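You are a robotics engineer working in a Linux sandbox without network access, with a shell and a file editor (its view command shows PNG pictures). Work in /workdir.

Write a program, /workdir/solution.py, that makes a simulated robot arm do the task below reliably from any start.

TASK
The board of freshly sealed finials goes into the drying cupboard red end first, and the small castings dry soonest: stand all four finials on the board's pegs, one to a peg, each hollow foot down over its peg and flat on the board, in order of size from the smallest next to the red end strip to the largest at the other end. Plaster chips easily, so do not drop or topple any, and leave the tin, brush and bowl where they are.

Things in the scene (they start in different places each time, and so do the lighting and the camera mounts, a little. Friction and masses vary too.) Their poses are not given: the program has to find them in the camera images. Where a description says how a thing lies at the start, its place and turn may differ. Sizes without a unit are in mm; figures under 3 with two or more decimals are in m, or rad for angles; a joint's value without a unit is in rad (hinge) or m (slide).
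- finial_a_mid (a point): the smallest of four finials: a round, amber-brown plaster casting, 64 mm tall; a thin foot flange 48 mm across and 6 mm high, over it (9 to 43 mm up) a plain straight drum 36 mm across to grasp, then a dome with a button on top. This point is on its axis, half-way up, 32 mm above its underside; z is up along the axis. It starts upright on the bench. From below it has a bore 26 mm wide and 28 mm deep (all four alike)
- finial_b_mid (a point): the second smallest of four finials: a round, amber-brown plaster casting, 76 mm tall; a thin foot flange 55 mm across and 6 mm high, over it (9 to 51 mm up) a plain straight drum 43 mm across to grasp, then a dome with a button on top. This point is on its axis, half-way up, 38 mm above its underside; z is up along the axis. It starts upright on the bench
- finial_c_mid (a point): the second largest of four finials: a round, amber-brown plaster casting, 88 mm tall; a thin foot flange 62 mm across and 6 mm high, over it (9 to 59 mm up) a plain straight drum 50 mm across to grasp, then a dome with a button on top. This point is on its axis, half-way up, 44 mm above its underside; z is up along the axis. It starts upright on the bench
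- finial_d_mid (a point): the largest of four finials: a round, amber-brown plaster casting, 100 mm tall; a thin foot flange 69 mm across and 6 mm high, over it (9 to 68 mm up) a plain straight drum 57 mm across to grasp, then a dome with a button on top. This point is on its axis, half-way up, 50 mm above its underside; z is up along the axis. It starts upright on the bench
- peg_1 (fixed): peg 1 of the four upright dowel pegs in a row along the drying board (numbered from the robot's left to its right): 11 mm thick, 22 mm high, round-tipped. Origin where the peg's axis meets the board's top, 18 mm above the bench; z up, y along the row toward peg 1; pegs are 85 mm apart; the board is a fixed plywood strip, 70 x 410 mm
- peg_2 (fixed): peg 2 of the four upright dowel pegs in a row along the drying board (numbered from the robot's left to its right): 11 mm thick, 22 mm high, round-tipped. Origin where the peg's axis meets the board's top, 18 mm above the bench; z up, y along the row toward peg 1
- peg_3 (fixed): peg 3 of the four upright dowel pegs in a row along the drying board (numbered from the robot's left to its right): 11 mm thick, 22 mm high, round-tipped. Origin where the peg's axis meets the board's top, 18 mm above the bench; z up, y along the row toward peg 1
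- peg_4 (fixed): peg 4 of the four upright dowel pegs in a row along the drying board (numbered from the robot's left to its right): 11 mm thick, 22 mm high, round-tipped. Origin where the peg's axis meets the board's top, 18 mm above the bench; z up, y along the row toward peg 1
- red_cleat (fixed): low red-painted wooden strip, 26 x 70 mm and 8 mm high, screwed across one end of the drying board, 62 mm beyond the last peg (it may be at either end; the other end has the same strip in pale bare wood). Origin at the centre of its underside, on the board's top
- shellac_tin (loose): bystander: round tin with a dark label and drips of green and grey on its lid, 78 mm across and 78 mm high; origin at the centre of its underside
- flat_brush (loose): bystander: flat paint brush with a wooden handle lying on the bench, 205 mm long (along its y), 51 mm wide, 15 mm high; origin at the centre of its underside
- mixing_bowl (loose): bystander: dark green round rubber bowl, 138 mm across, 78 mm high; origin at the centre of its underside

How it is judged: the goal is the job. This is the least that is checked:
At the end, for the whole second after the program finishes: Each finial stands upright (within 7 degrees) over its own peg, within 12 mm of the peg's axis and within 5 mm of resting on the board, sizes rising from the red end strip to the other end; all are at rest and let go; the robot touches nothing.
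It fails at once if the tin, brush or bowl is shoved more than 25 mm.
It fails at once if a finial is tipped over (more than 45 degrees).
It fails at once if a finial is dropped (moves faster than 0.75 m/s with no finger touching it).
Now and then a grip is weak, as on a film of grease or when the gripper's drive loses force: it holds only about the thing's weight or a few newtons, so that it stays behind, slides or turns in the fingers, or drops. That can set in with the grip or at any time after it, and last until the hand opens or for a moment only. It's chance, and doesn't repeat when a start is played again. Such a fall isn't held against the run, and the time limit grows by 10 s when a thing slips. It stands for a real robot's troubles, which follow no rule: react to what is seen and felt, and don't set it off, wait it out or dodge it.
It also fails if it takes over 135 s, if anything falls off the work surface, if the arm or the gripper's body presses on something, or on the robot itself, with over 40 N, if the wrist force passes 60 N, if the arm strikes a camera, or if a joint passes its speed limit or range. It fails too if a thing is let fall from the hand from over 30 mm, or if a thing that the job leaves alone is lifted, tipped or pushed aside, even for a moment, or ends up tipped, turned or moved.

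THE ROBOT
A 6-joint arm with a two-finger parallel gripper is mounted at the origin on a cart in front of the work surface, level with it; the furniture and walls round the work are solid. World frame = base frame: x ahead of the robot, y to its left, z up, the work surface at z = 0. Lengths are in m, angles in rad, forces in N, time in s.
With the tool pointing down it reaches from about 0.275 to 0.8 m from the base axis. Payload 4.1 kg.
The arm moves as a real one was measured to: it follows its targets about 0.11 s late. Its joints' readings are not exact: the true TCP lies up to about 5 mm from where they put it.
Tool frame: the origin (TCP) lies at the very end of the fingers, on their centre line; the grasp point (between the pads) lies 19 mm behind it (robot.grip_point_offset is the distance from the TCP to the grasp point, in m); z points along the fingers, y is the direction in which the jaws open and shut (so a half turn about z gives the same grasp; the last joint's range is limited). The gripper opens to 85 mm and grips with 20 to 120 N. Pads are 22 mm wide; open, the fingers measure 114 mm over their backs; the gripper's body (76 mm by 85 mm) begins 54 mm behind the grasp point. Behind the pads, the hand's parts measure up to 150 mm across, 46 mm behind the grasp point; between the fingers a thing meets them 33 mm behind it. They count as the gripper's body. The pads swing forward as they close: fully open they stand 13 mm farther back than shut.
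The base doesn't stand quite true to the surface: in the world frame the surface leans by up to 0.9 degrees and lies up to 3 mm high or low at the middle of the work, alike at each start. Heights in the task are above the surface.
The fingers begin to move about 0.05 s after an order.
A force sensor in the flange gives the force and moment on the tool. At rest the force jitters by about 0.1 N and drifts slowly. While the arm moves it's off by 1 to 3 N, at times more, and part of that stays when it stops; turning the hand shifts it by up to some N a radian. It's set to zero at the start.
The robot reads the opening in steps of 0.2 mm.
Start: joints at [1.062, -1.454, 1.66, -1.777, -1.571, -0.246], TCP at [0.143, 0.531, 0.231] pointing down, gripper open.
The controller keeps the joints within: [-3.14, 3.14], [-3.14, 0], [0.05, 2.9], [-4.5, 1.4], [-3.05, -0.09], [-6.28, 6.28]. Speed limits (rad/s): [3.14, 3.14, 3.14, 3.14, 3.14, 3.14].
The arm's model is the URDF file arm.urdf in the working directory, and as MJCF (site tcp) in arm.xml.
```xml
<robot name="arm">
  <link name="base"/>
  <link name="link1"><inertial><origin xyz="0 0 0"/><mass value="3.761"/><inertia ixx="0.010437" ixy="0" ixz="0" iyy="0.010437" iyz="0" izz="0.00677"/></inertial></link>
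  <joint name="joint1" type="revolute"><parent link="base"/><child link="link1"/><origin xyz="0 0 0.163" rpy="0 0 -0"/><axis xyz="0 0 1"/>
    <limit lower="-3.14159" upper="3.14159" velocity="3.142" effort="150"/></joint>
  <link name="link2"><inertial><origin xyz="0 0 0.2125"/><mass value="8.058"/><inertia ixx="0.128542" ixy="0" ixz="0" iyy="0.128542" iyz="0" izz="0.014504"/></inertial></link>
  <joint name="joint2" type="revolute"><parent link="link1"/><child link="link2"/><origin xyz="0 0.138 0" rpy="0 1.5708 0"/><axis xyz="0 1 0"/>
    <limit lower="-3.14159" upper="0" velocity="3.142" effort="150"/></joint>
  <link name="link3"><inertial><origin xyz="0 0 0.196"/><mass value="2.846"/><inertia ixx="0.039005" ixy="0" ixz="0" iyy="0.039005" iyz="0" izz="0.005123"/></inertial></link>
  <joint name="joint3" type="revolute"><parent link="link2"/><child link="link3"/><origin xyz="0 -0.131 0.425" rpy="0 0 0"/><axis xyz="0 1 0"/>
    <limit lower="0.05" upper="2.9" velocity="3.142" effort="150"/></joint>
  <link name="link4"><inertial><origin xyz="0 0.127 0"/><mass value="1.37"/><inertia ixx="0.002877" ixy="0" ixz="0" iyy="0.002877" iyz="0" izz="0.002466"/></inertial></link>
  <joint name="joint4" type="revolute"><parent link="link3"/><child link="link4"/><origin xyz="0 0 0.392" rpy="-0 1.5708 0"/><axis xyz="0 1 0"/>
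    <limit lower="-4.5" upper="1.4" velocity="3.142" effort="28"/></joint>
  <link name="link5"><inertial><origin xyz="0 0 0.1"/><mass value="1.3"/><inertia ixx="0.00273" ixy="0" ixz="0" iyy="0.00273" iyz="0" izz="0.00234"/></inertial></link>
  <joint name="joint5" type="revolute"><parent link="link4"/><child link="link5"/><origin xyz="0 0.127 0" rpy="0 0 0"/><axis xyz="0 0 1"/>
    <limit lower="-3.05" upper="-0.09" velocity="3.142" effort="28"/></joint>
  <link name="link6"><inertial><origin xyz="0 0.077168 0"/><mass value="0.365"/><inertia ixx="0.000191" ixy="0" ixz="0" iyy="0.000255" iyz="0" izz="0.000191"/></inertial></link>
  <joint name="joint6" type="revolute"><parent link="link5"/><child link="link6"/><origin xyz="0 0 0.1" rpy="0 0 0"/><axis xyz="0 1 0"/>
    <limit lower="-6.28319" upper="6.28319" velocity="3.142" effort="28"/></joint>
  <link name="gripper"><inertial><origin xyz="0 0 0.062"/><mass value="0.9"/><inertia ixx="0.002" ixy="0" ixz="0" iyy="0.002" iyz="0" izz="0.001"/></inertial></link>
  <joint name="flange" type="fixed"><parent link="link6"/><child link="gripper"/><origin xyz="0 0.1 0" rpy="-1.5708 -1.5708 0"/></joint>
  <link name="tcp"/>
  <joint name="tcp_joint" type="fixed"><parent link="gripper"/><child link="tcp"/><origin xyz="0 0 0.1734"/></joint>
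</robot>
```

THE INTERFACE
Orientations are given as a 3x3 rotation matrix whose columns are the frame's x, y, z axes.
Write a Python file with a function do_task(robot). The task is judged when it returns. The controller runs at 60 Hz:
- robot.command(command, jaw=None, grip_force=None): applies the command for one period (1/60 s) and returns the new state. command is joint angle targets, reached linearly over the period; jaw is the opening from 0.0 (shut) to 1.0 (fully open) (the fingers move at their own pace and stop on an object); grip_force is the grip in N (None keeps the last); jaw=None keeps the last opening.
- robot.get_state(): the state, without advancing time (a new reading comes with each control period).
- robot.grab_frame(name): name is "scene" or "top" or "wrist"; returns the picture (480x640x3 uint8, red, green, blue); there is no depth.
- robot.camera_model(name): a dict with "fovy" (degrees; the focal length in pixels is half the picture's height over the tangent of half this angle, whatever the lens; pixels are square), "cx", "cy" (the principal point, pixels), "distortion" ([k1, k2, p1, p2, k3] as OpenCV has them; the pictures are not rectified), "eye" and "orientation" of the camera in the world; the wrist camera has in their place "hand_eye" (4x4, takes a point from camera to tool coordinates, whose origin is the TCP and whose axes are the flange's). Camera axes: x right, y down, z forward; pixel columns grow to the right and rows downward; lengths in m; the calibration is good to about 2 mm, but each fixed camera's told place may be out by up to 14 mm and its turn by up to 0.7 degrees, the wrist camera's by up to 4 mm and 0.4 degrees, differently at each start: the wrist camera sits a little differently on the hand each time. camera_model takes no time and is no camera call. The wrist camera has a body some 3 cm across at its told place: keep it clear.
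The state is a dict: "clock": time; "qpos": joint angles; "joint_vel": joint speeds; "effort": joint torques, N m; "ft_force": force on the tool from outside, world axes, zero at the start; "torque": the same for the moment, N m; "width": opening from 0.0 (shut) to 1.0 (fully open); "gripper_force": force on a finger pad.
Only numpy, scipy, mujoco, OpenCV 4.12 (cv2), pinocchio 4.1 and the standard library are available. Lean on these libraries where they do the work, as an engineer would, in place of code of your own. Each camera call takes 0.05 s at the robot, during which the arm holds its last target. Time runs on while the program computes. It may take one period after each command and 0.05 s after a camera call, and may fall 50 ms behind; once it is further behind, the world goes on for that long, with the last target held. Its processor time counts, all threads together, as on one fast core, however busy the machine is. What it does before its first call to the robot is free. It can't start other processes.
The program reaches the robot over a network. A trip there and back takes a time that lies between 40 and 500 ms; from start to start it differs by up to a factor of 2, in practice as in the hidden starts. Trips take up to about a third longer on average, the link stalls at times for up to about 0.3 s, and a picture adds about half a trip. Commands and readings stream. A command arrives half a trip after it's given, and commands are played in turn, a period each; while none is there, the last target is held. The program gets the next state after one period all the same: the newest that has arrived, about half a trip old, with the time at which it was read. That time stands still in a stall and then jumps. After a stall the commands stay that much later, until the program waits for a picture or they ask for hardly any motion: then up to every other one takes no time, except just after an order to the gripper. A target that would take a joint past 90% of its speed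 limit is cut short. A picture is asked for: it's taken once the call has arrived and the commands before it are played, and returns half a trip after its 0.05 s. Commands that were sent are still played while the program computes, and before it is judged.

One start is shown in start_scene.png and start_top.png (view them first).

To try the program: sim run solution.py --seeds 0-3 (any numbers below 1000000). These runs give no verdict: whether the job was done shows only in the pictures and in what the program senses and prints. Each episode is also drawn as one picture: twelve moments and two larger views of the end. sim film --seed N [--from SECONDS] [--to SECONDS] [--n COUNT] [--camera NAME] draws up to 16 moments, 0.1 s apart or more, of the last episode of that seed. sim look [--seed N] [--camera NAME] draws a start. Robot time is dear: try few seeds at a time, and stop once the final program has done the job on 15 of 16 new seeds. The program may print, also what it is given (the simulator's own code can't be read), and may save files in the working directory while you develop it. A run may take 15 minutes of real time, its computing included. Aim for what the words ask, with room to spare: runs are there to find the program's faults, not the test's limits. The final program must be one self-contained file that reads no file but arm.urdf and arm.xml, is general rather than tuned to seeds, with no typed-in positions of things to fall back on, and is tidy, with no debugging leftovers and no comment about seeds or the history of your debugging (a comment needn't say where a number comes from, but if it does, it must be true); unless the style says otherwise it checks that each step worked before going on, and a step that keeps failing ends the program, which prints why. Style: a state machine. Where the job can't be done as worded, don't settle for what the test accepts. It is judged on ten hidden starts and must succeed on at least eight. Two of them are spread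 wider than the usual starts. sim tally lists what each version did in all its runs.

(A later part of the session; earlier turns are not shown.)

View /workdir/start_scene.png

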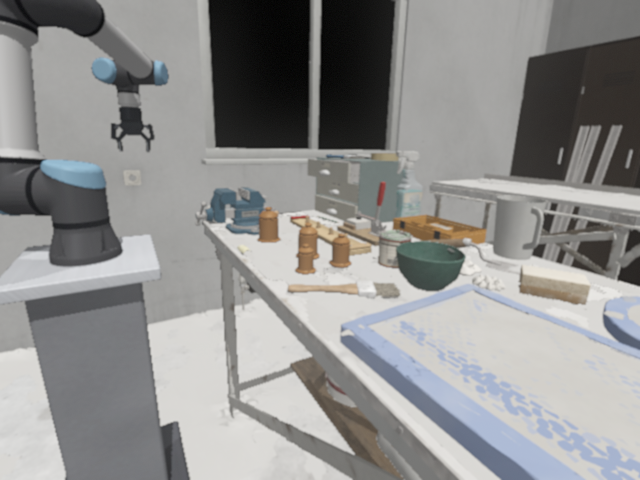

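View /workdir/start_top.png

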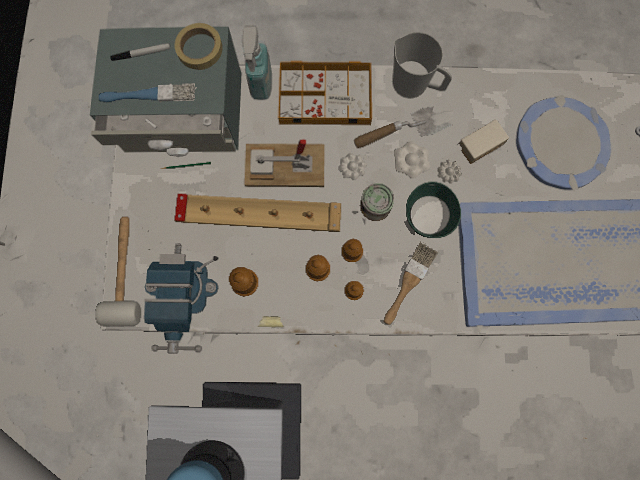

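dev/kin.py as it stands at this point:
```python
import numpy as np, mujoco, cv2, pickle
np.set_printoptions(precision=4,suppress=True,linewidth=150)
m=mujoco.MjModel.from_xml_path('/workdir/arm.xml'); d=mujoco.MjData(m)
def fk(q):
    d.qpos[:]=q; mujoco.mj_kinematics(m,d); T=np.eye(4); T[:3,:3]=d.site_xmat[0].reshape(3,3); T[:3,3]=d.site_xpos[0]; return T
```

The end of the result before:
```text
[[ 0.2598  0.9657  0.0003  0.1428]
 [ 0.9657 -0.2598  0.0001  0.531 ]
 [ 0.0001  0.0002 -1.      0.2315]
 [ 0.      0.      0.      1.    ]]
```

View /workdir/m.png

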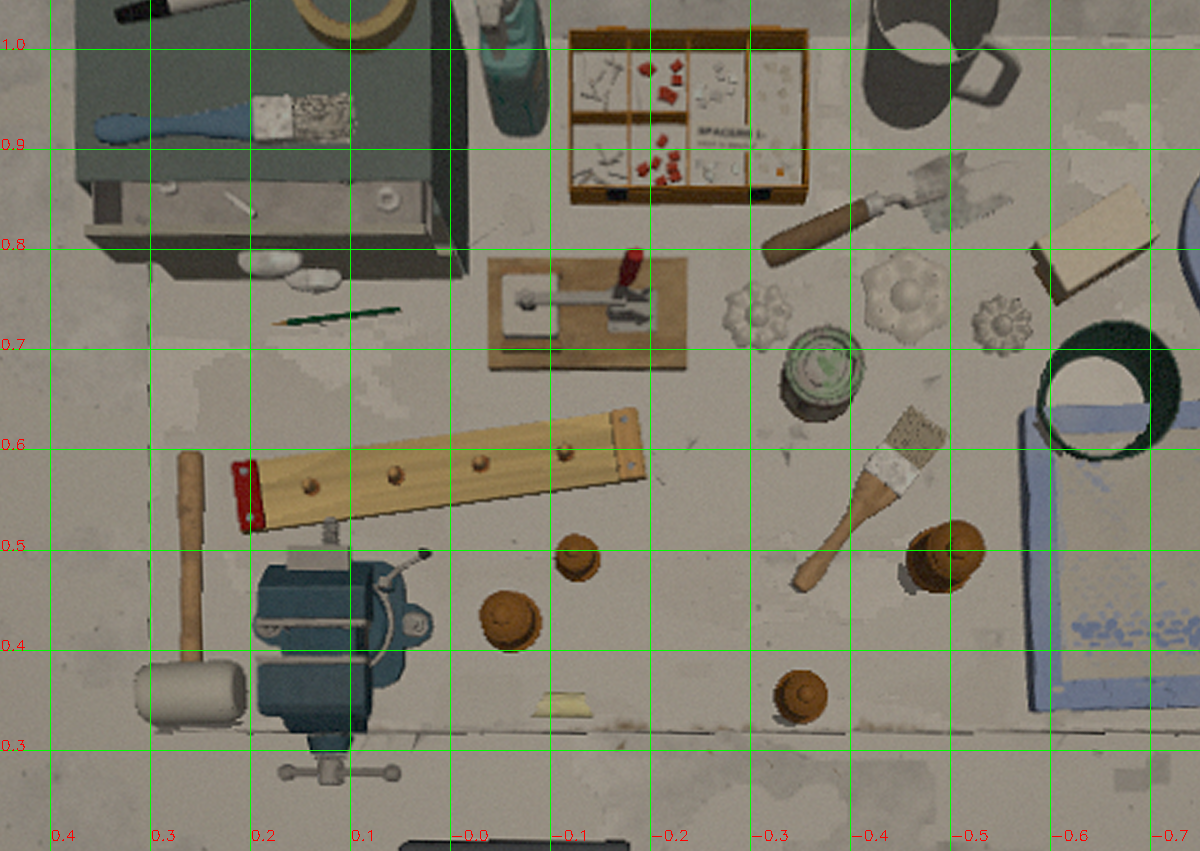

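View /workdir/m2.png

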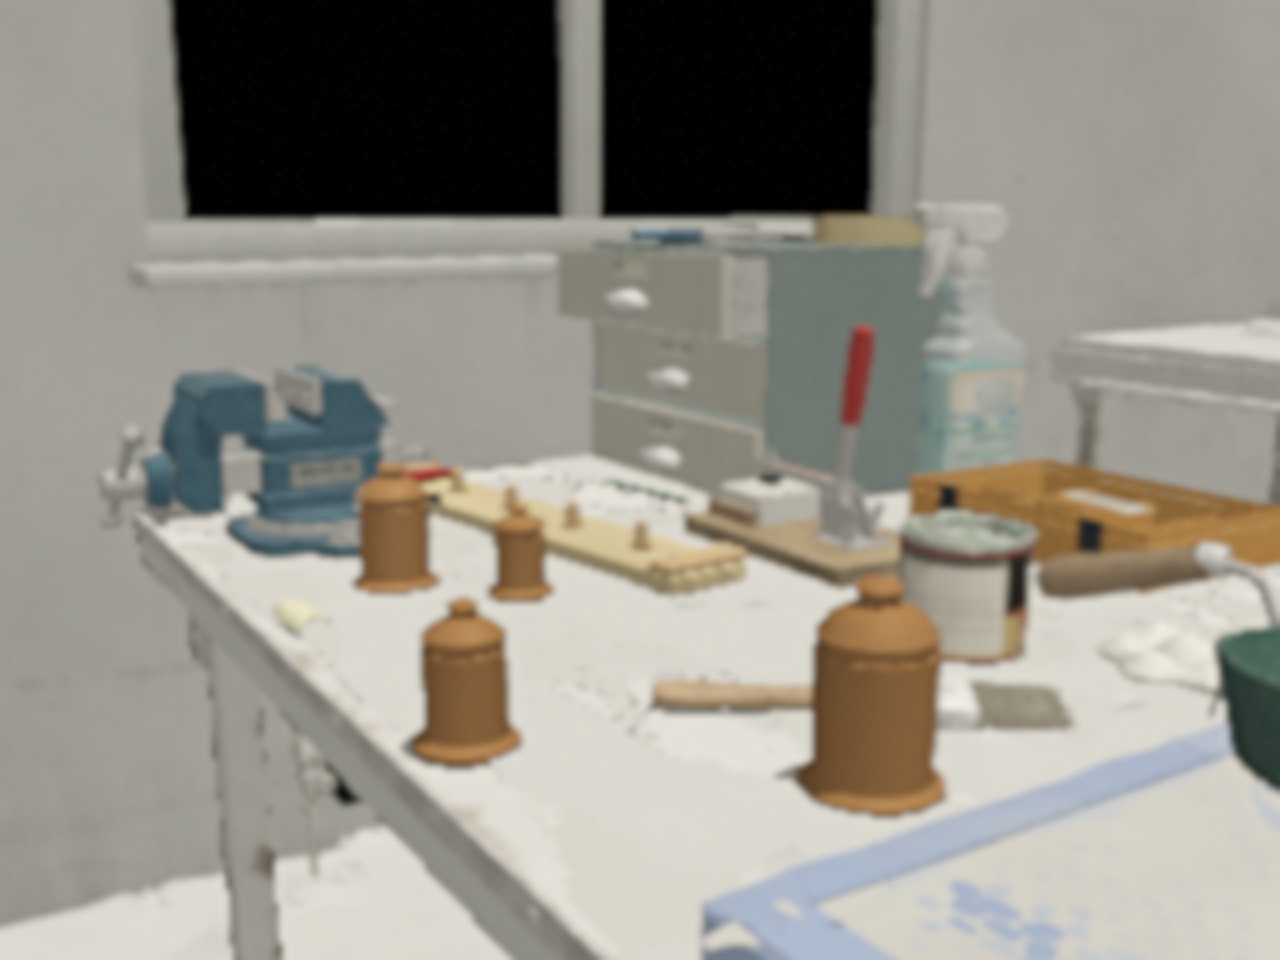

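```bash
cd /workdir; cat > dev/p1.py <<'E'
import numpy as np, cv2, pickle, mujoco, time
from scipy.spatial.transform import Rotation as Rot
np.set_printoptions(precision=4,suppress=True)
m=mujoco.MjModel.from_xml_path('arm.xml'); d=mujoco.MjData(m)
def fk(q):
    d.qpos[:]=q; mujoco.mj_kinematics(m,d); T=np.eye(4); T[:3,:3]=d.site_xmat[0].reshape(3,3); T[:3,3]=d.site_xpos[0]; return T
def down(a): return np.array([[np.cos(a),np.sin(a),0],[np.sin(a),-np.cos(a),0],[0,0,-1]])
def ik(p,R,q):
    J=np.zeros((6,6))
    for i in range(10):
        T=fk(q); mujoco.mj_comPos(m,d); mujoco.mj_jacSite(m,d,J[:3],J[3:],0)
        e=np.r_[p-T[:3,3],Rot.from_matrix(R@T[:3,:3].T).as_rotvec()]
        q=q+np.linalg.solve(J,e)
        if abs(e).max()<1e-4:break
    return q
def do_task(robot):
    L={'models':{n:robot.camera_model(n) for n in['top','scene','wrist']},'frames':[],'states':[]}
    def grab(n):
        im=robot.grab_frame(n); L['frames'].append((n,im,robot.get_state())); return im
    top=grab('top'); grab('scene')
    S={'q':robot.get_state()['qpos']}; T=fk(S['q']); S['p']=T[:3,3]; S['a']=np.arctan2(T[1,0],T[0,0])
    def cmd(**k): L['states'].append((S['q'],robot.command(S['q'],**k)))
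    def move(p,a):
        p=np.array(p); n=int(60*max(np.linalg.norm(p-S['p'])/.3,abs(a-S['a'])/1.1,.6))
        for i in range(1,n+1):
            t=i/n; s=t**3*(10-15*t+6*t*t)
            S['q']=ik(S['p']+s*(p-S['p']),down(S['a']+s*(a-S['a'])),S['q']); cmd()
        S['p']=p;S['a']=a
        for i in range(20): cmd()
    c=L['models']['top']
    f=240/np.tan(np.radians(c['fovy']/2));K=np.array([[f,0,c['cx']],[0,f,c['cy']],[0,0,1]])
    def back(uv,z):
        r=c['orientation']@np.r_[cv2.undistortPoints(np.array([[uv]],float),K,c['distortion']).ravel(),1]; return c['eye']+r*(z-c['eye'][2])/r[2]
    h=cv2.cvtColor(cv2.GaussianBlur(top,(3,3),0),cv2.COLOR_RGB2HSV)
    k=cv2.inRange(h,(8,150,30),(22,255,255)); k=cv2.morphologyEx(k,cv2.MORPH_OPEN,cv2.getStructuringElement(2,(9,9)))
    n,_,st,ce=cv2.connectedComponentsWithStats(k)
    F=[back(ce[i],.04) for i in range(1,n) if st[i,4]>120]; F=[p for p in F if p[0]<.7]; print(F)
    move([.5,.15,.24],np.pi/2); grab('wrist')
    move([.6,.0,.2],np.pi/2); grab('wrist')
    move([.55,.0,.2],0); grab('wrist')
    move([.6,.0,.2],-np.pi/2); grab('wrist')
    move([.6,-.1,.15],-np.pi/2); grab('wrist')
    for p in F[:4]:
        move([p[0],p[1]+.03,.16],-np.pi/2); grab('wrist')
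    move([p[0],p[1]-.03,.16],np.pi/2); grab('wrist')
    pickle.dump(L,open('dev/p1_%d.pkl'%int(abs(c['eye'][0])*1e6),'wb'))
E
sim run dev/p1.py --seeds 1,4,6; ls dev
```

```text
seed 1: ran (19.48 s)
  peaks (forces smoothed over 0.04 s; joint_speed as a share of its limit): {'wrist_N': 3.07, 'joint_speed': 0.66}
  printed:
    [array([ 0.4896, -0.4909,  0.04  ]), array([ 0.4883, -0.1298,  0.04  ]), array([ 0.4252, -0.0647,  0.04  ]), array([ 0.3522, -0.3465,  0.04  ])]
seed 4: ran (18.35 s)
  peaks (forces smoothed over 0.04 s; joint_speed as a share of its limit): {'wrist_N': 3.72, 'joint_speed': 0.67}
  printed:
    [array([ 0.564 , -0.3427,  0.04  ]), array([ 0.5051, -0.2579,  0.04  ]), array([ 0.4446, -0.1257,  0.04  ]), array([ 0.4211, -0.2634,  0.04  ])]
seed 6: stopped at 8.85 s: the program stopped with an error, or used up its computing time (8.85 s)
  peaks (forces smoothed over 0.04 s; joint_speed as a share of its limit): {'wrist_N': 3.96, 'joint_speed': 0.65}
  printed:
    Traceback (most recent call last):
      File "/workdir/dev/p1.py", line 45, in do_task
        move([p[0],p[1]-.03,.16],np.pi/2); grab('wrist')
              ^
    UnboundLocalError: cannot access local variable 'p' where it is not associated with a value
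    []
seed 1 drawn, picture: /workdir/pics/film_4_1.png
seed 4 drawn, picture: /workdir/pics/film_4_4.png
seed 6 drawn, picture: /workdir/pics/film_4_6.png
3 run
kin.py
p0.pkl
p0.py
p1.py
p1_297768.pkl
p1_301611.pkl
```

```bash
cd /workdir; python3 -c "
import sys; sys.path.insert(0,'dev')
from kin import *
for k,fn in enumerate(['p1_297768','p1_301611']):
  L=pickle.load(open(f'dev/{fn}.pkl','rb'))
  I=[f[1][...,::-1] for f in L['frames'] if f[0]=='wrist']; I=I[:8]+I[9:]
  print(L['models']['wrist'])
  cv2.imwrite(f'm{k}.png',np.vstack([np.hstack(I[k*3:k*3+3]) for k in range(3)]))
"
```

View /workdir/m0.png

View /workdir/m1.png

```text
{'fovy': 57.38448114471971, 'cx': 316.5676048064622, 'cy': 237.43860783901954, 'distortion': array([-0.0814,  0.    ,  0.    ,  0.    ,  0.    ]), 'hand_eye': array([[ 0.0005, -0.9652, -0.2616,  0.067 ],
       [ 1.    ,  0.0005,  0.0001,  0.0051],
       [-0.    , -0.2616,  0.9652, -0.1427],
       [ 0.    ,  0.    ,  0.    ,  1.    ]])}
{'fovy': 57.38448114471971, 'cx': 316.5676048064622, 'cy': 237.43860783901954, 'distortion': array([-0.0814,  0.    ,  0.    ,  0.    ,  0.    ]), 'hand_eye': array([[ 0.0005, -0.9652, -0.2616,  0.067 ],
       [ 1.    ,  0.0005,  0.0001,  0.0051],
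       [-0.    , -0.2616,  0.9652, -0.1427],
       [ 0.    ,  0.    ,  0.    ,  1.    ]])}
```

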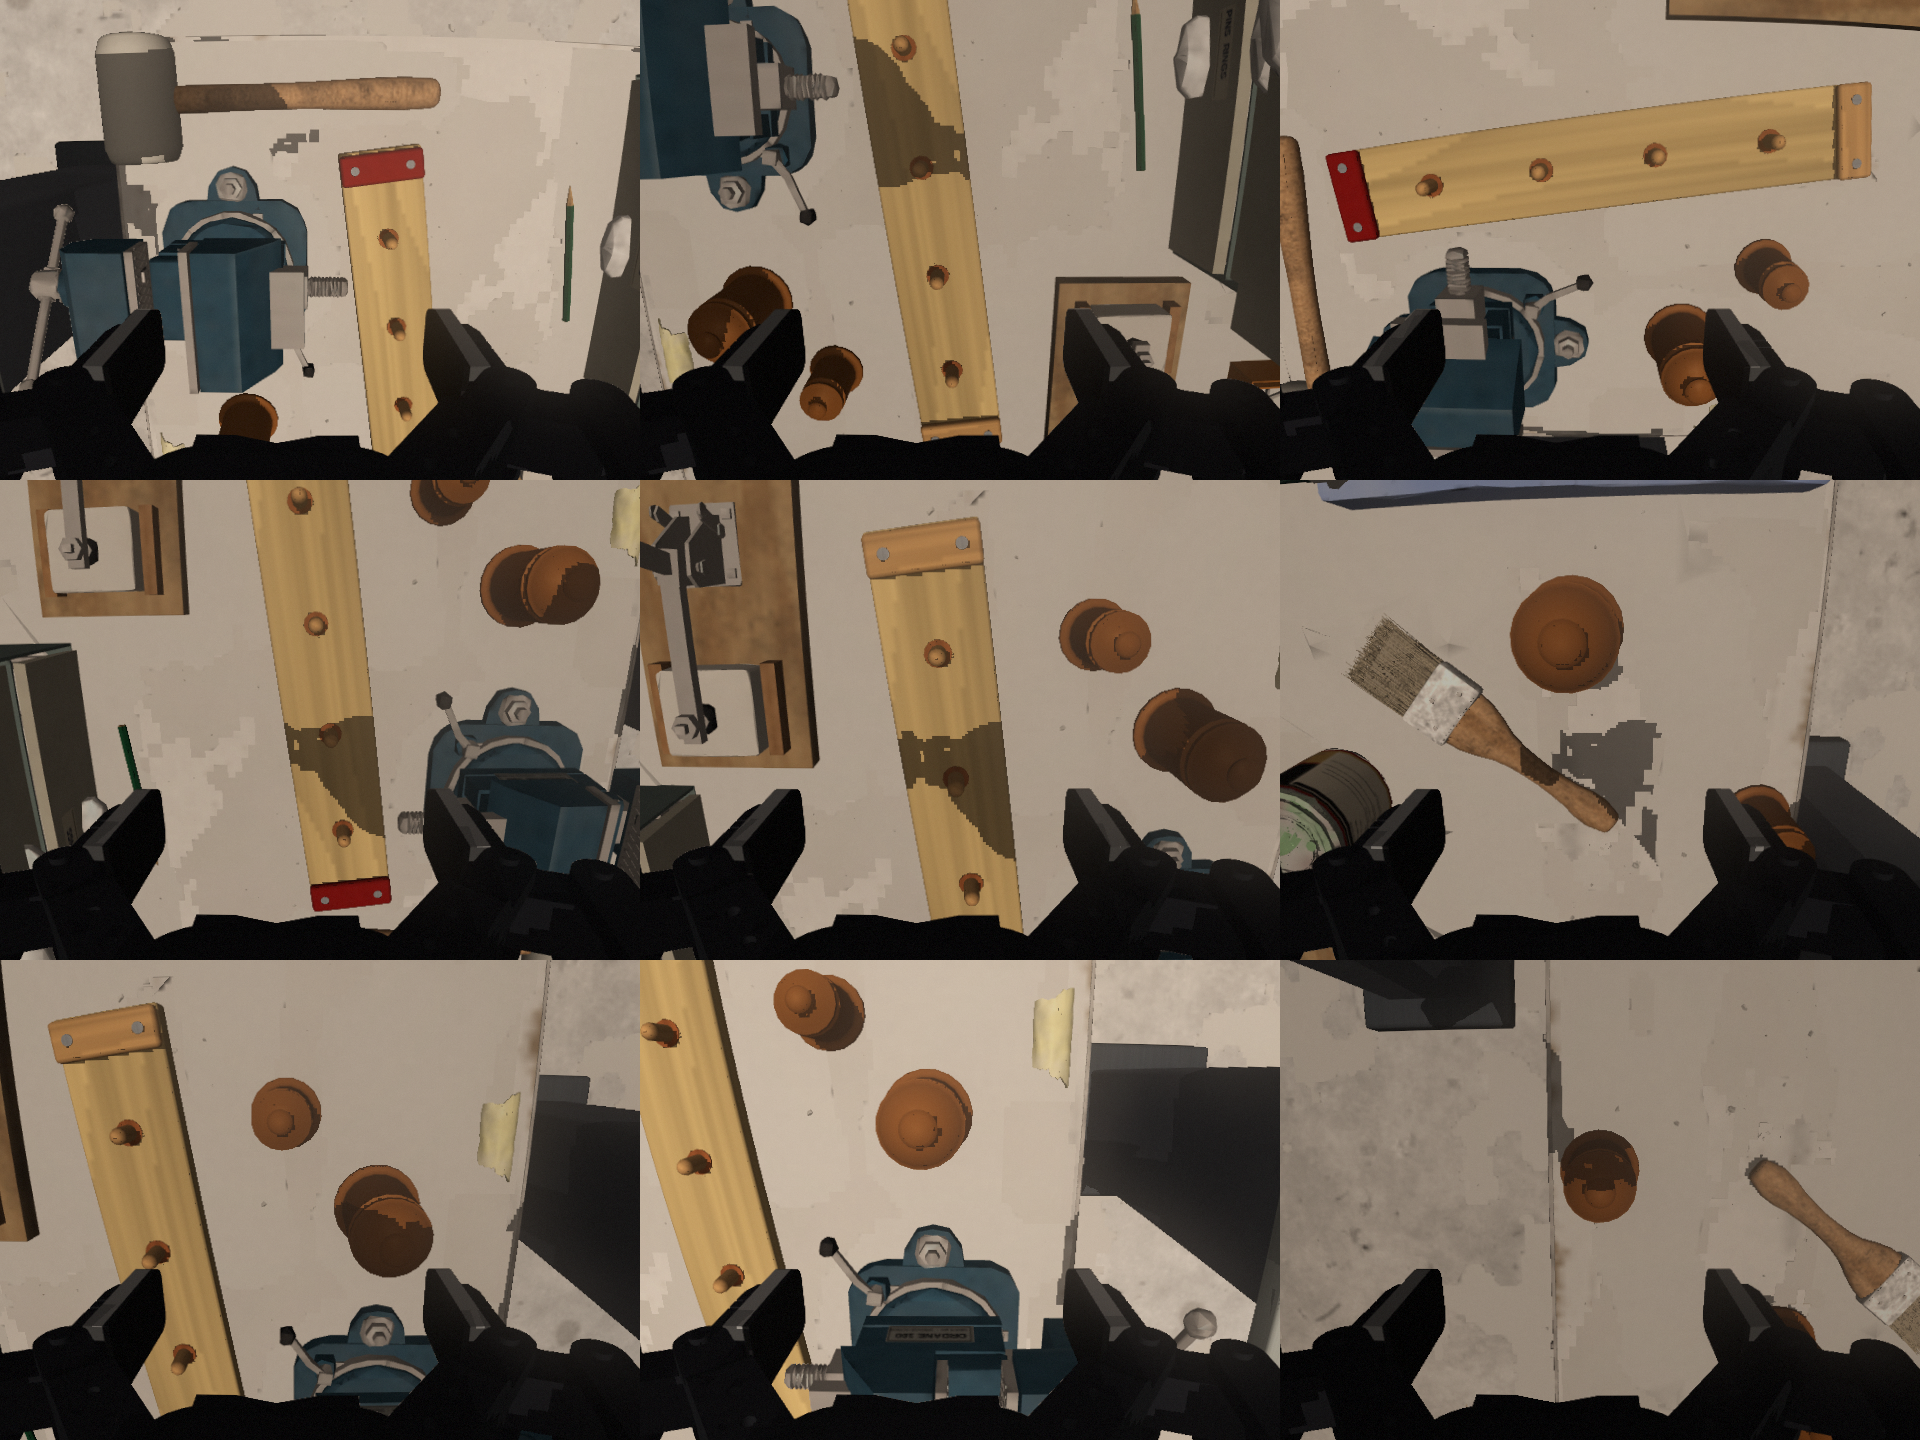

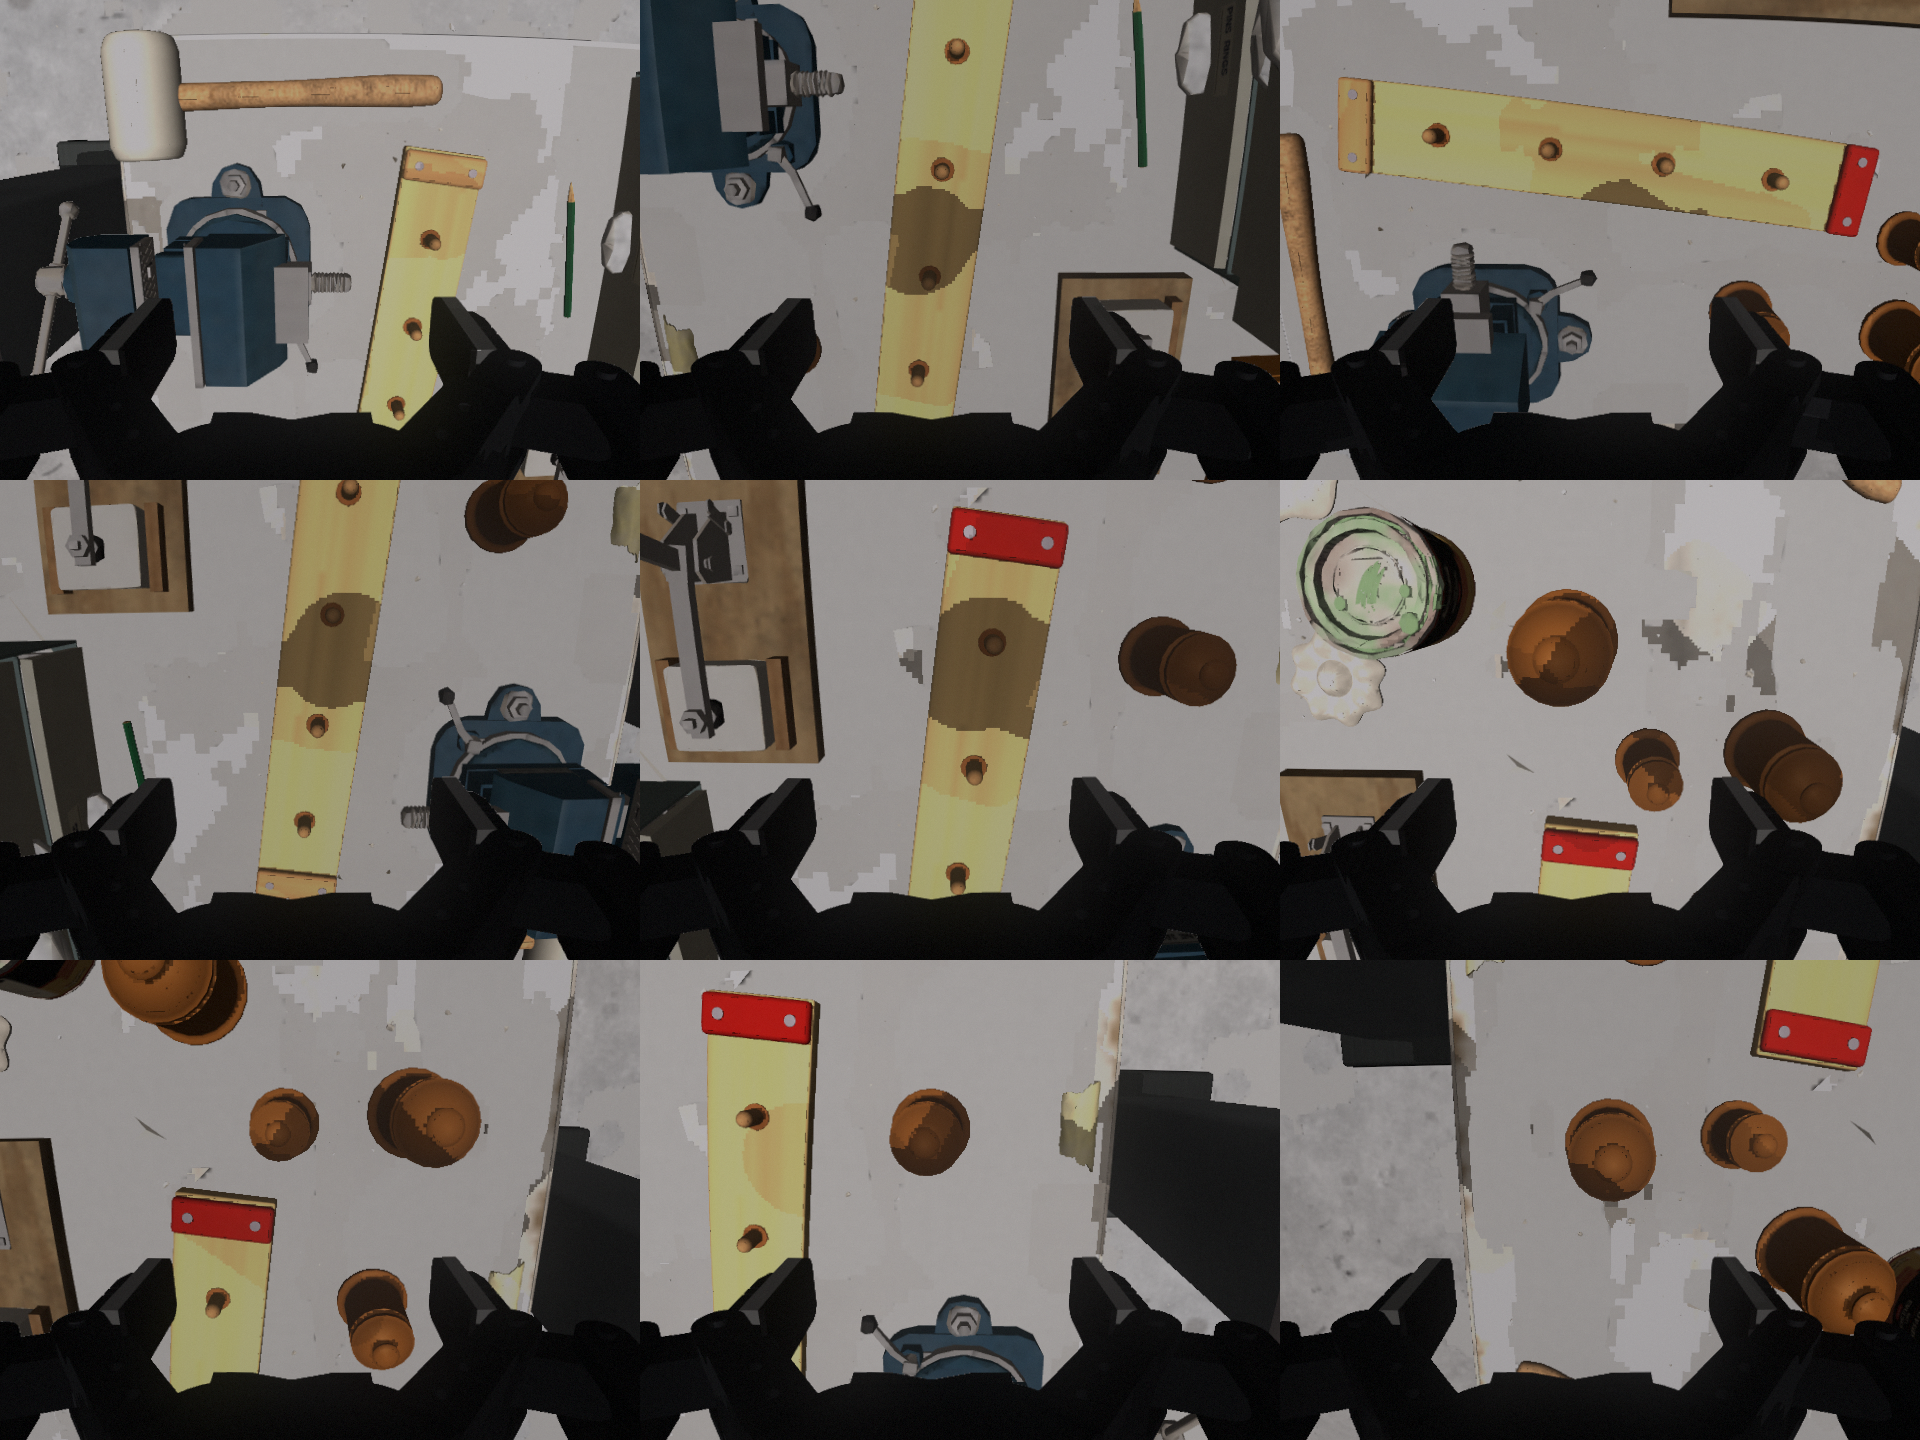

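```bash
cd /workdir; cat > dev/col.py <<'E'
import sys; sys.path.insert(0,'dev')
from kin import *
def wb(im):
    f=im.astype('f4'); s=f[::4,::4].reshape(-1,3); mx=s.max(1); ok=(mx>60)&(s.min(1)>.65*mx)
    w=np.median(s[ok],0); return f/w,w
def vis(im):
    f,w=wb(im); f=cv2.GaussianBlur(f,(3,3),0)+.01
    g=f[...,1]/f[...,0]; b=f[...,2]/f[...,0]
    return np.hstack([im[...,::-1]]+[cv2.applyColorMap(np.clip(x*200,0,255).astype('u1'),cv2.COLORMAP_TURBO) for x in(g,b)]),f
A=pickle.load(open('dev/p1_297768.pkl','rb'))['frames'];B=pickle.load(open('dev/p1_301611.pkl','rb'))['frames']
t6=cv2.imread('pics/look_6.png')[...,::-1]
cv2.imwrite('m.png',np.vstack([vis(i)[0] for i in(A[6][1],A[7][1],B[6][1],t6)]))
def pr(n,im,pts):
    f=vis(im)[1]
    for k,(x,y) in pts.items(): v=f[y-2:y+3,x-2:x+3].mean((0,1)); print(n,k,v,v[1]/v[0],v[2]/v[0])
pr('A6',A[6][1],dict(fin=(480,150),finsh=(590,280),board=(290,120),bsh=(290,280),cleat=(285,68),ring=(297,163),clampb=(140,100)))
pr('A7',A[7][1],dict(fin=(280,120),brush=(200,245),brush2=(310,330)))
pr('B6',B[6][1],dict(fin=(560,180),board=(360,100),bsh=(320,160),red=(370,55),ring=(352,151)))
pr('t6',t6,dict(fin=(327,282),fin2=(296,247),board=(280,210),red=(209,207),brush=(400,315),bowl=(500,250),vise=(170,300),cleat=(363,215)))
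E
python3 dev/col.py
```

View /workdir/m.png

```text
A6 fin [0.7245 0.4936 0.3192] 0.6812105 0.4405091
A6 finsh [0.3941 0.2888 0.211 ] 0.73297495 0.5355626
A6 board [1.0056 0.8801 0.6163] 0.87514544 0.61283255
A6 bsh [0.4811 0.4132 0.2908] 0.85899085 0.6044223
A6 cleat [0.9942 0.7872 0.5378] 0.79179025 0.54099995
A6 ring [0.6861 0.4543 0.2918] 0.66208994 0.42528784
A6 clampb [0.6927 0.5465 0.397 ] 0.7889778 0.5730595
A7 fin [0.6441 0.4279 0.268 ] 0.6643449 0.41606507
A7 brush [0.7733 0.5932 0.4208] 0.76714146 0.5441411
A7 brush2 [0.8412 0.6696 0.4988] 0.79601365 0.5928961
B6 fin [0.4244 0.2782 0.1714] 0.65552384 0.40378577
B6 board [1.1023 0.9952 0.6474] 0.90285325 0.5873223
B6 bsh [0.6593 0.5443 0.3579] 0.825531 0.54275256
B6 red [0.9607 0.2009 0.1732] 0.209133 0.18032473
B6 ring [0.4354 0.2844 0.1727] 0.6532733 0.3965705
t6 fin [0.8281 0.6115 0.4143] 0.73845017 0.5002828
t6 fin2 [0.8542 0.6235 0.3945] 0.7299446 0.46186528
t6 board [1.1447 1.0541 0.7752] 0.9208655 0.6772506
t6 red [1.0584 0.3574 0.3272] 0.33772865 0.3091362
t6 brush [1.0431 0.8944 0.7272] 0.85748893 0.6971697
t6 bowl [0.3689 0.4377 0.4181] 1.1865048 1.1334305
t6 vise [0.4358 0.5378 0.5996] 1.2339184 1.3756975
t6 cleat [1.1479 1.1362 0.81  ] 0.98981476 0.70561355
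```

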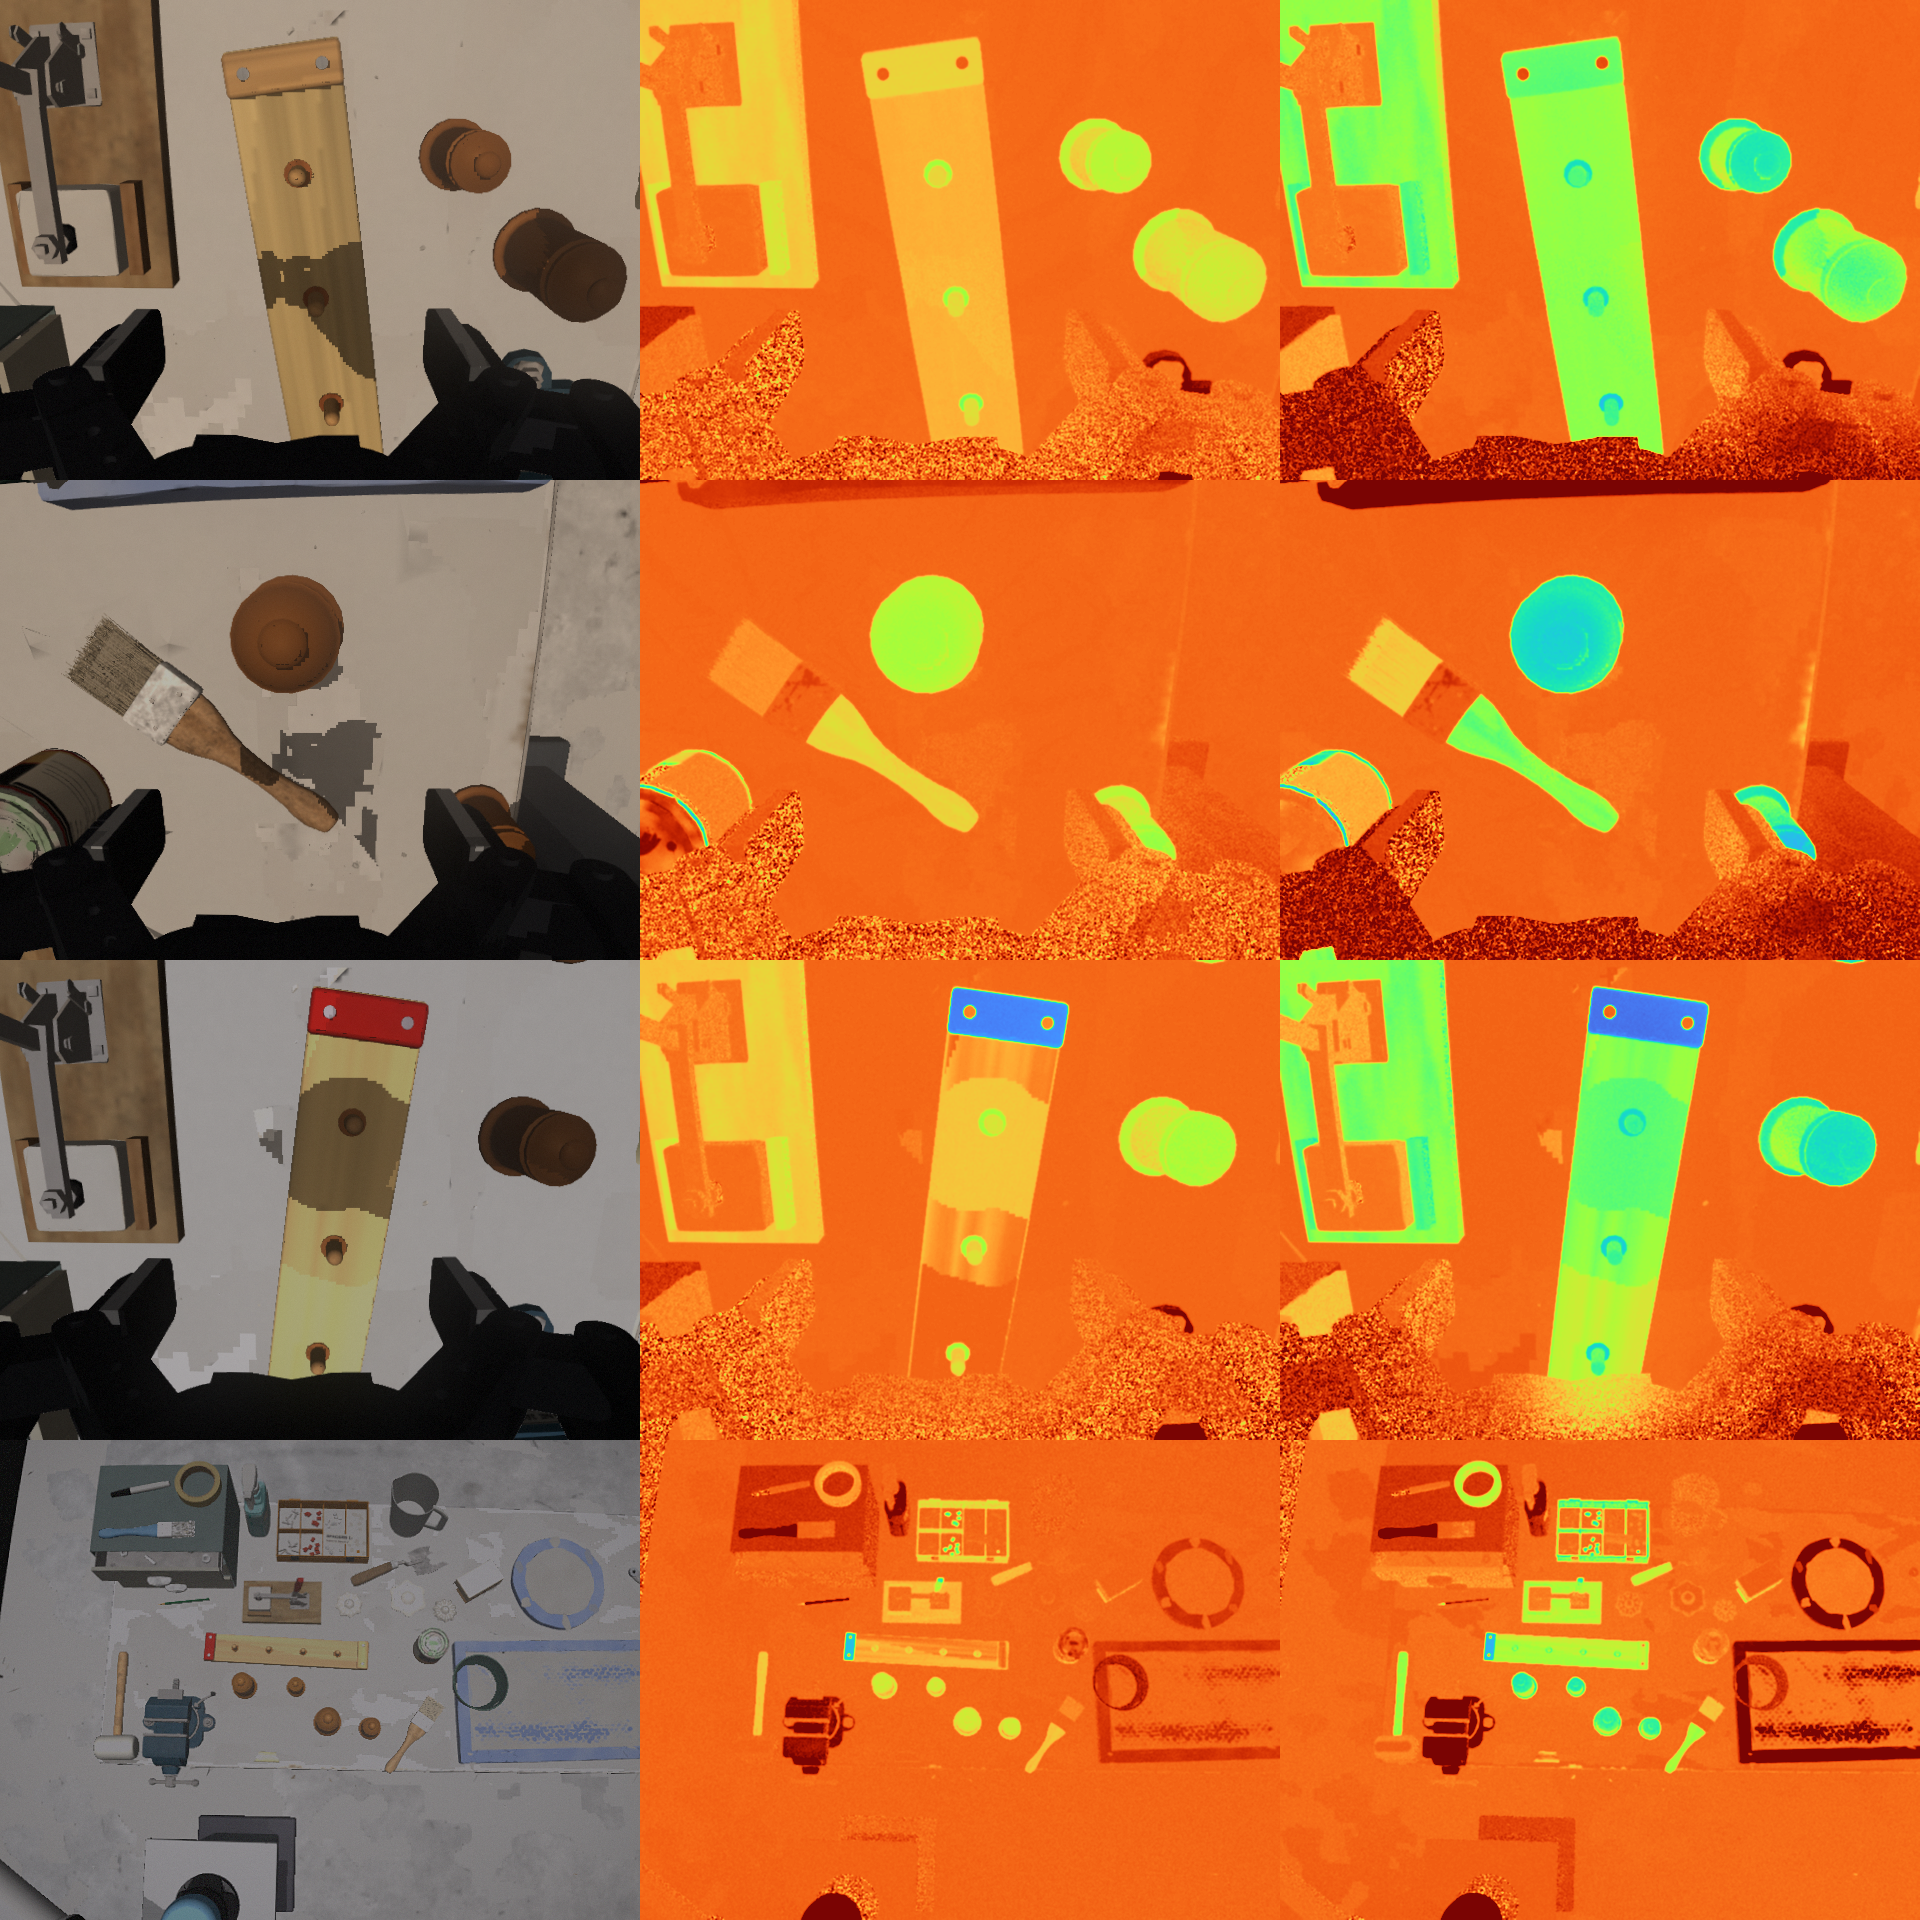

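```bash
cd /workdir; cat > dev/trk.py <<'E'
import sys; sys.path.insert(0,'dev')
from kin import *
for fn in['p1_297768','p1_301611']:
  L=pickle.load(open(f'dev/{fn}.pkl','rb')); S=L['states']
  for i in range(1,len(S)-1):
    if S[i+1][1]['clock']-S[i][1]['clock']>.1: print(i,round(S[i+1][1]['clock']-S[i][1]['clock'],2),(S[i][1]['qpos']-S[i][0])*1e3,(S[i+1][1]['qpos']-S[i][0])*1e3,S[i+1][1]['joint_vel']*1e3,S[i+1][1]['ft_force'])
A=pickle.load(open('dev/p1_297768.pkl','rb'))['frames'];B=pickle.load(open('dev/p1_301611.pkl','rb'))['frames']
z=lambda im,k:cv2.resize(np.clip(im[...,::-1]*1.5,0,255).astype('u1'),(600,600),interpolation=cv2.INTER_CUBIC)
cv2.imwrite('m.png',np.hstack([z(A[1][1][235:310,335:410],8),z(B[5][1][0:150,450:600],4),z(B[6][1][130:330,240:440],3)]))
E
python3 dev/trk.py
```

View /workdir/m.png

```text
123 0.18 [-0.0052 -0.0188  0.0684 -0.0016  0.0082  0.1675] [ 0.0068  0.0292 -0.0156 -0.0136  0.0082  0.0115] [-0.4056 -0.3114 -0.9529  0.8935 -0.9303  0.6461] [ 1.0255  1.6365 -0.126 ]
179 0.21 [ 0.1007 -0.1302  0.4162  0.1101 -0.0269  0.5374] [-0.0073  0.0258  0.0202 -0.0219  0.0091  0.0214] [ 0.0053  0.3836 -0.6361 -0.6664  0.046  -0.5333] [ 1.1886  1.5114 -0.0664]
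284 0.21 [ 0.0181  0.0201 -0.0466  0.0173  0.0288 -0.3456] [-0.0059  0.0081  0.0254  0.0173  0.0048 -0.0216] [ 0.2587  0.4789  0.4419 -0.2374 -0.7185  0.6841] [-6.3664  0.6004  0.2351]
389 0.19 [-0.019   0.0031  0.0047 -0.0245  0.0075 -0.319 ] [ 0.005   0.0151  0.0047 -0.0125 -0.0045  0.005 ] [-0.4426 -0.3374 -0.3676  0.2681 -0.108   0.2467] [-8.8145  8.3305 -0.0047]
445 0.21 [ 0.0374  0.0031 -0.0557  0.1917 -0.0051  0.2654] [ 0.0374  0.0031  0.0403  0.0117 -0.0051  0.0014] [-0.052  -0.4661 -0.5361  0.1425 -0.3732 -0.1829] [-8.3188  8.7222  0.1721]
540 0.2 [-0.019  -0.0132  0.1357 -0.0808 -0.0067  0.137 ] [ 0.017  -0.0132  0.0037 -0.0088 -0.0067  0.053 ] [-0.4129 -0.668  -0.5754  0.7067 -0.2461  0.4306] [-7.7091  8.4885 -0.0531]
632 0.21 [-0.0819  0.0051 -0.043   0.0088  0.0067 -0.2499] [-0.0219  0.0171  0.029   0.0088  0.0067 -0.0099] [-0.6666 -0.467  -0.5361  1.4203 -0.9692 -0.0389] [-8.0001  7.7513 -0.1267]
688 0.2 [-0.0174  0.0838 -0.1974 -0.0354 -0.0051 -0.1374] [ 0.0186 -0.0002 -0.0174  0.0006 -0.0291 -0.0174] [-0.405  -0.1177 -0.0332  0.2532 -0.5514  1.0489] [-7.9918  8.2821  0.3524]
766 0.22 [ 0.0599 -0.0546  0.1724  0.0078  0.0052  0.2999] [ 0.0119  0.0054  0.0164  0.0198 -0.0068  0.0119] [ 0.7709  0.6657  0.9849 -0.9563  2.2356  0.2051] [-7.8965  8.5816 -0.1506]
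123 0.25 [ 0.0908 -0.1148  0.1764 -0.0136 -0.0278  0.3835] [-0.0052 -0.0068  0.0084 -0.0136 -0.0158  0.0235] [-0.3024 -0.6223 -1.1738  0.8983 -0.5918 -0.2084] [ 0.9103 -0.4064  0.1764]
179 0.22 [ 0.0887 -0.1422  0.4282  0.1101 -0.0029  0.5134] [-0.0193  0.0018 -0.0038 -0.0219 -0.0269  0.0214] [ 0.3347  0.1866 -0.6287 -0.0213  0.6191 -0.6199] [ 0.8165 -0.4776 -0.033 ]
201 0.22 [   2.1842   13.1702  -16.7725    3.6023    0.0085 -175.2416] [   2.0642   12.4142  -15.7645    3.4103    0.0205 -165.5336] [-0.5318 -1.4754  2.658  -0.7387  1.421  21.8654] [ 0.8087 -0.6154  0.3864]
284 0.27 [ 0.1141  0.6201 -0.7786  0.1613 -0.0192 -9.7416] [-0.0059  0.0081 -0.0346  0.0173  0.0048 -0.1416] [-0.1025 -0.3908 -0.2498  0.8994  0.0034  2.4085] [ 0.798   5.0976 -0.2754]
389 0.22 [-0.031  -0.0209  0.0647 -0.0005 -0.0045 -0.511 ] [ 0.005   0.0151 -0.0193  0.0355 -0.0405 -0.019 ] [ 0.224  -0.2878 -0.0054  0.1197 -0.5824  0.0344] [ 6.4789  5.9078 -0.4129]
445 0.23 [ 0.1814 -0.0089 -0.0677  0.3597 -0.0291  0.4934] [ 0.0134 -0.0209 -0.0077 -0.0003  0.0069  0.0134] [ 0.2605 -0.2092  0.0102  0.073   0.064  -1.4476] [6.6246 5.7764 0.1012]
508 0.23 [ 0.0857 -0.0794  0.2722 -0.1983 -0.0181  0.4697] [ 0.0137  0.0046  0.0202 -0.0183 -0.0301  0.0017] [-0.37   -0.6507 -0.2121  0.0524 -0.2393  0.1834] [ 6.8477  6.1751 -0.0408]
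564 0.24 [-0.0242  0.2511 -0.6644  0.2039  0.0301 -0.1802] [-0.0002 -0.0249  0.0316  0.0239  0.0061 -0.0242] [ 0.119  -0.3472  0.0092 -0.2811 -0.2104 -0.2517] [6.3651 5.6636 0.0648]
620 0.24 [-0.1575  0.186  -0.4123  0.0052  0.0065 -0.4575] [ 0.0225  0.006  -0.0163  0.0052  0.0185 -0.0135] [0.3623 0.223  0.2517 0.2096 0.7473 0.0383] [ 6.6903  5.7334 -0.1787]
676 0.23 [ 0.1605 -0.0533  0.1271 -0.0076 -0.0303  0.4965] [ 0.0045  0.0187  0.0071 -0.0436  0.0297  0.0165] [-0.005   0.3626  0.8    -1.4632  1.7707 -0.4123] [6.6993 6.0436 0.122 ]
824 0.1 [  6.2682  -6.4165   6.9938  -0.5761  -0.001  257.2498] [  3.7122  -3.8125   4.1738  -0.3361  -0.013  152.8858] [ -22.5369   22.7593  -25.0117    2.066     0.3777 -924.2647] [-0.3118 -0.1959 -0.0393]
```

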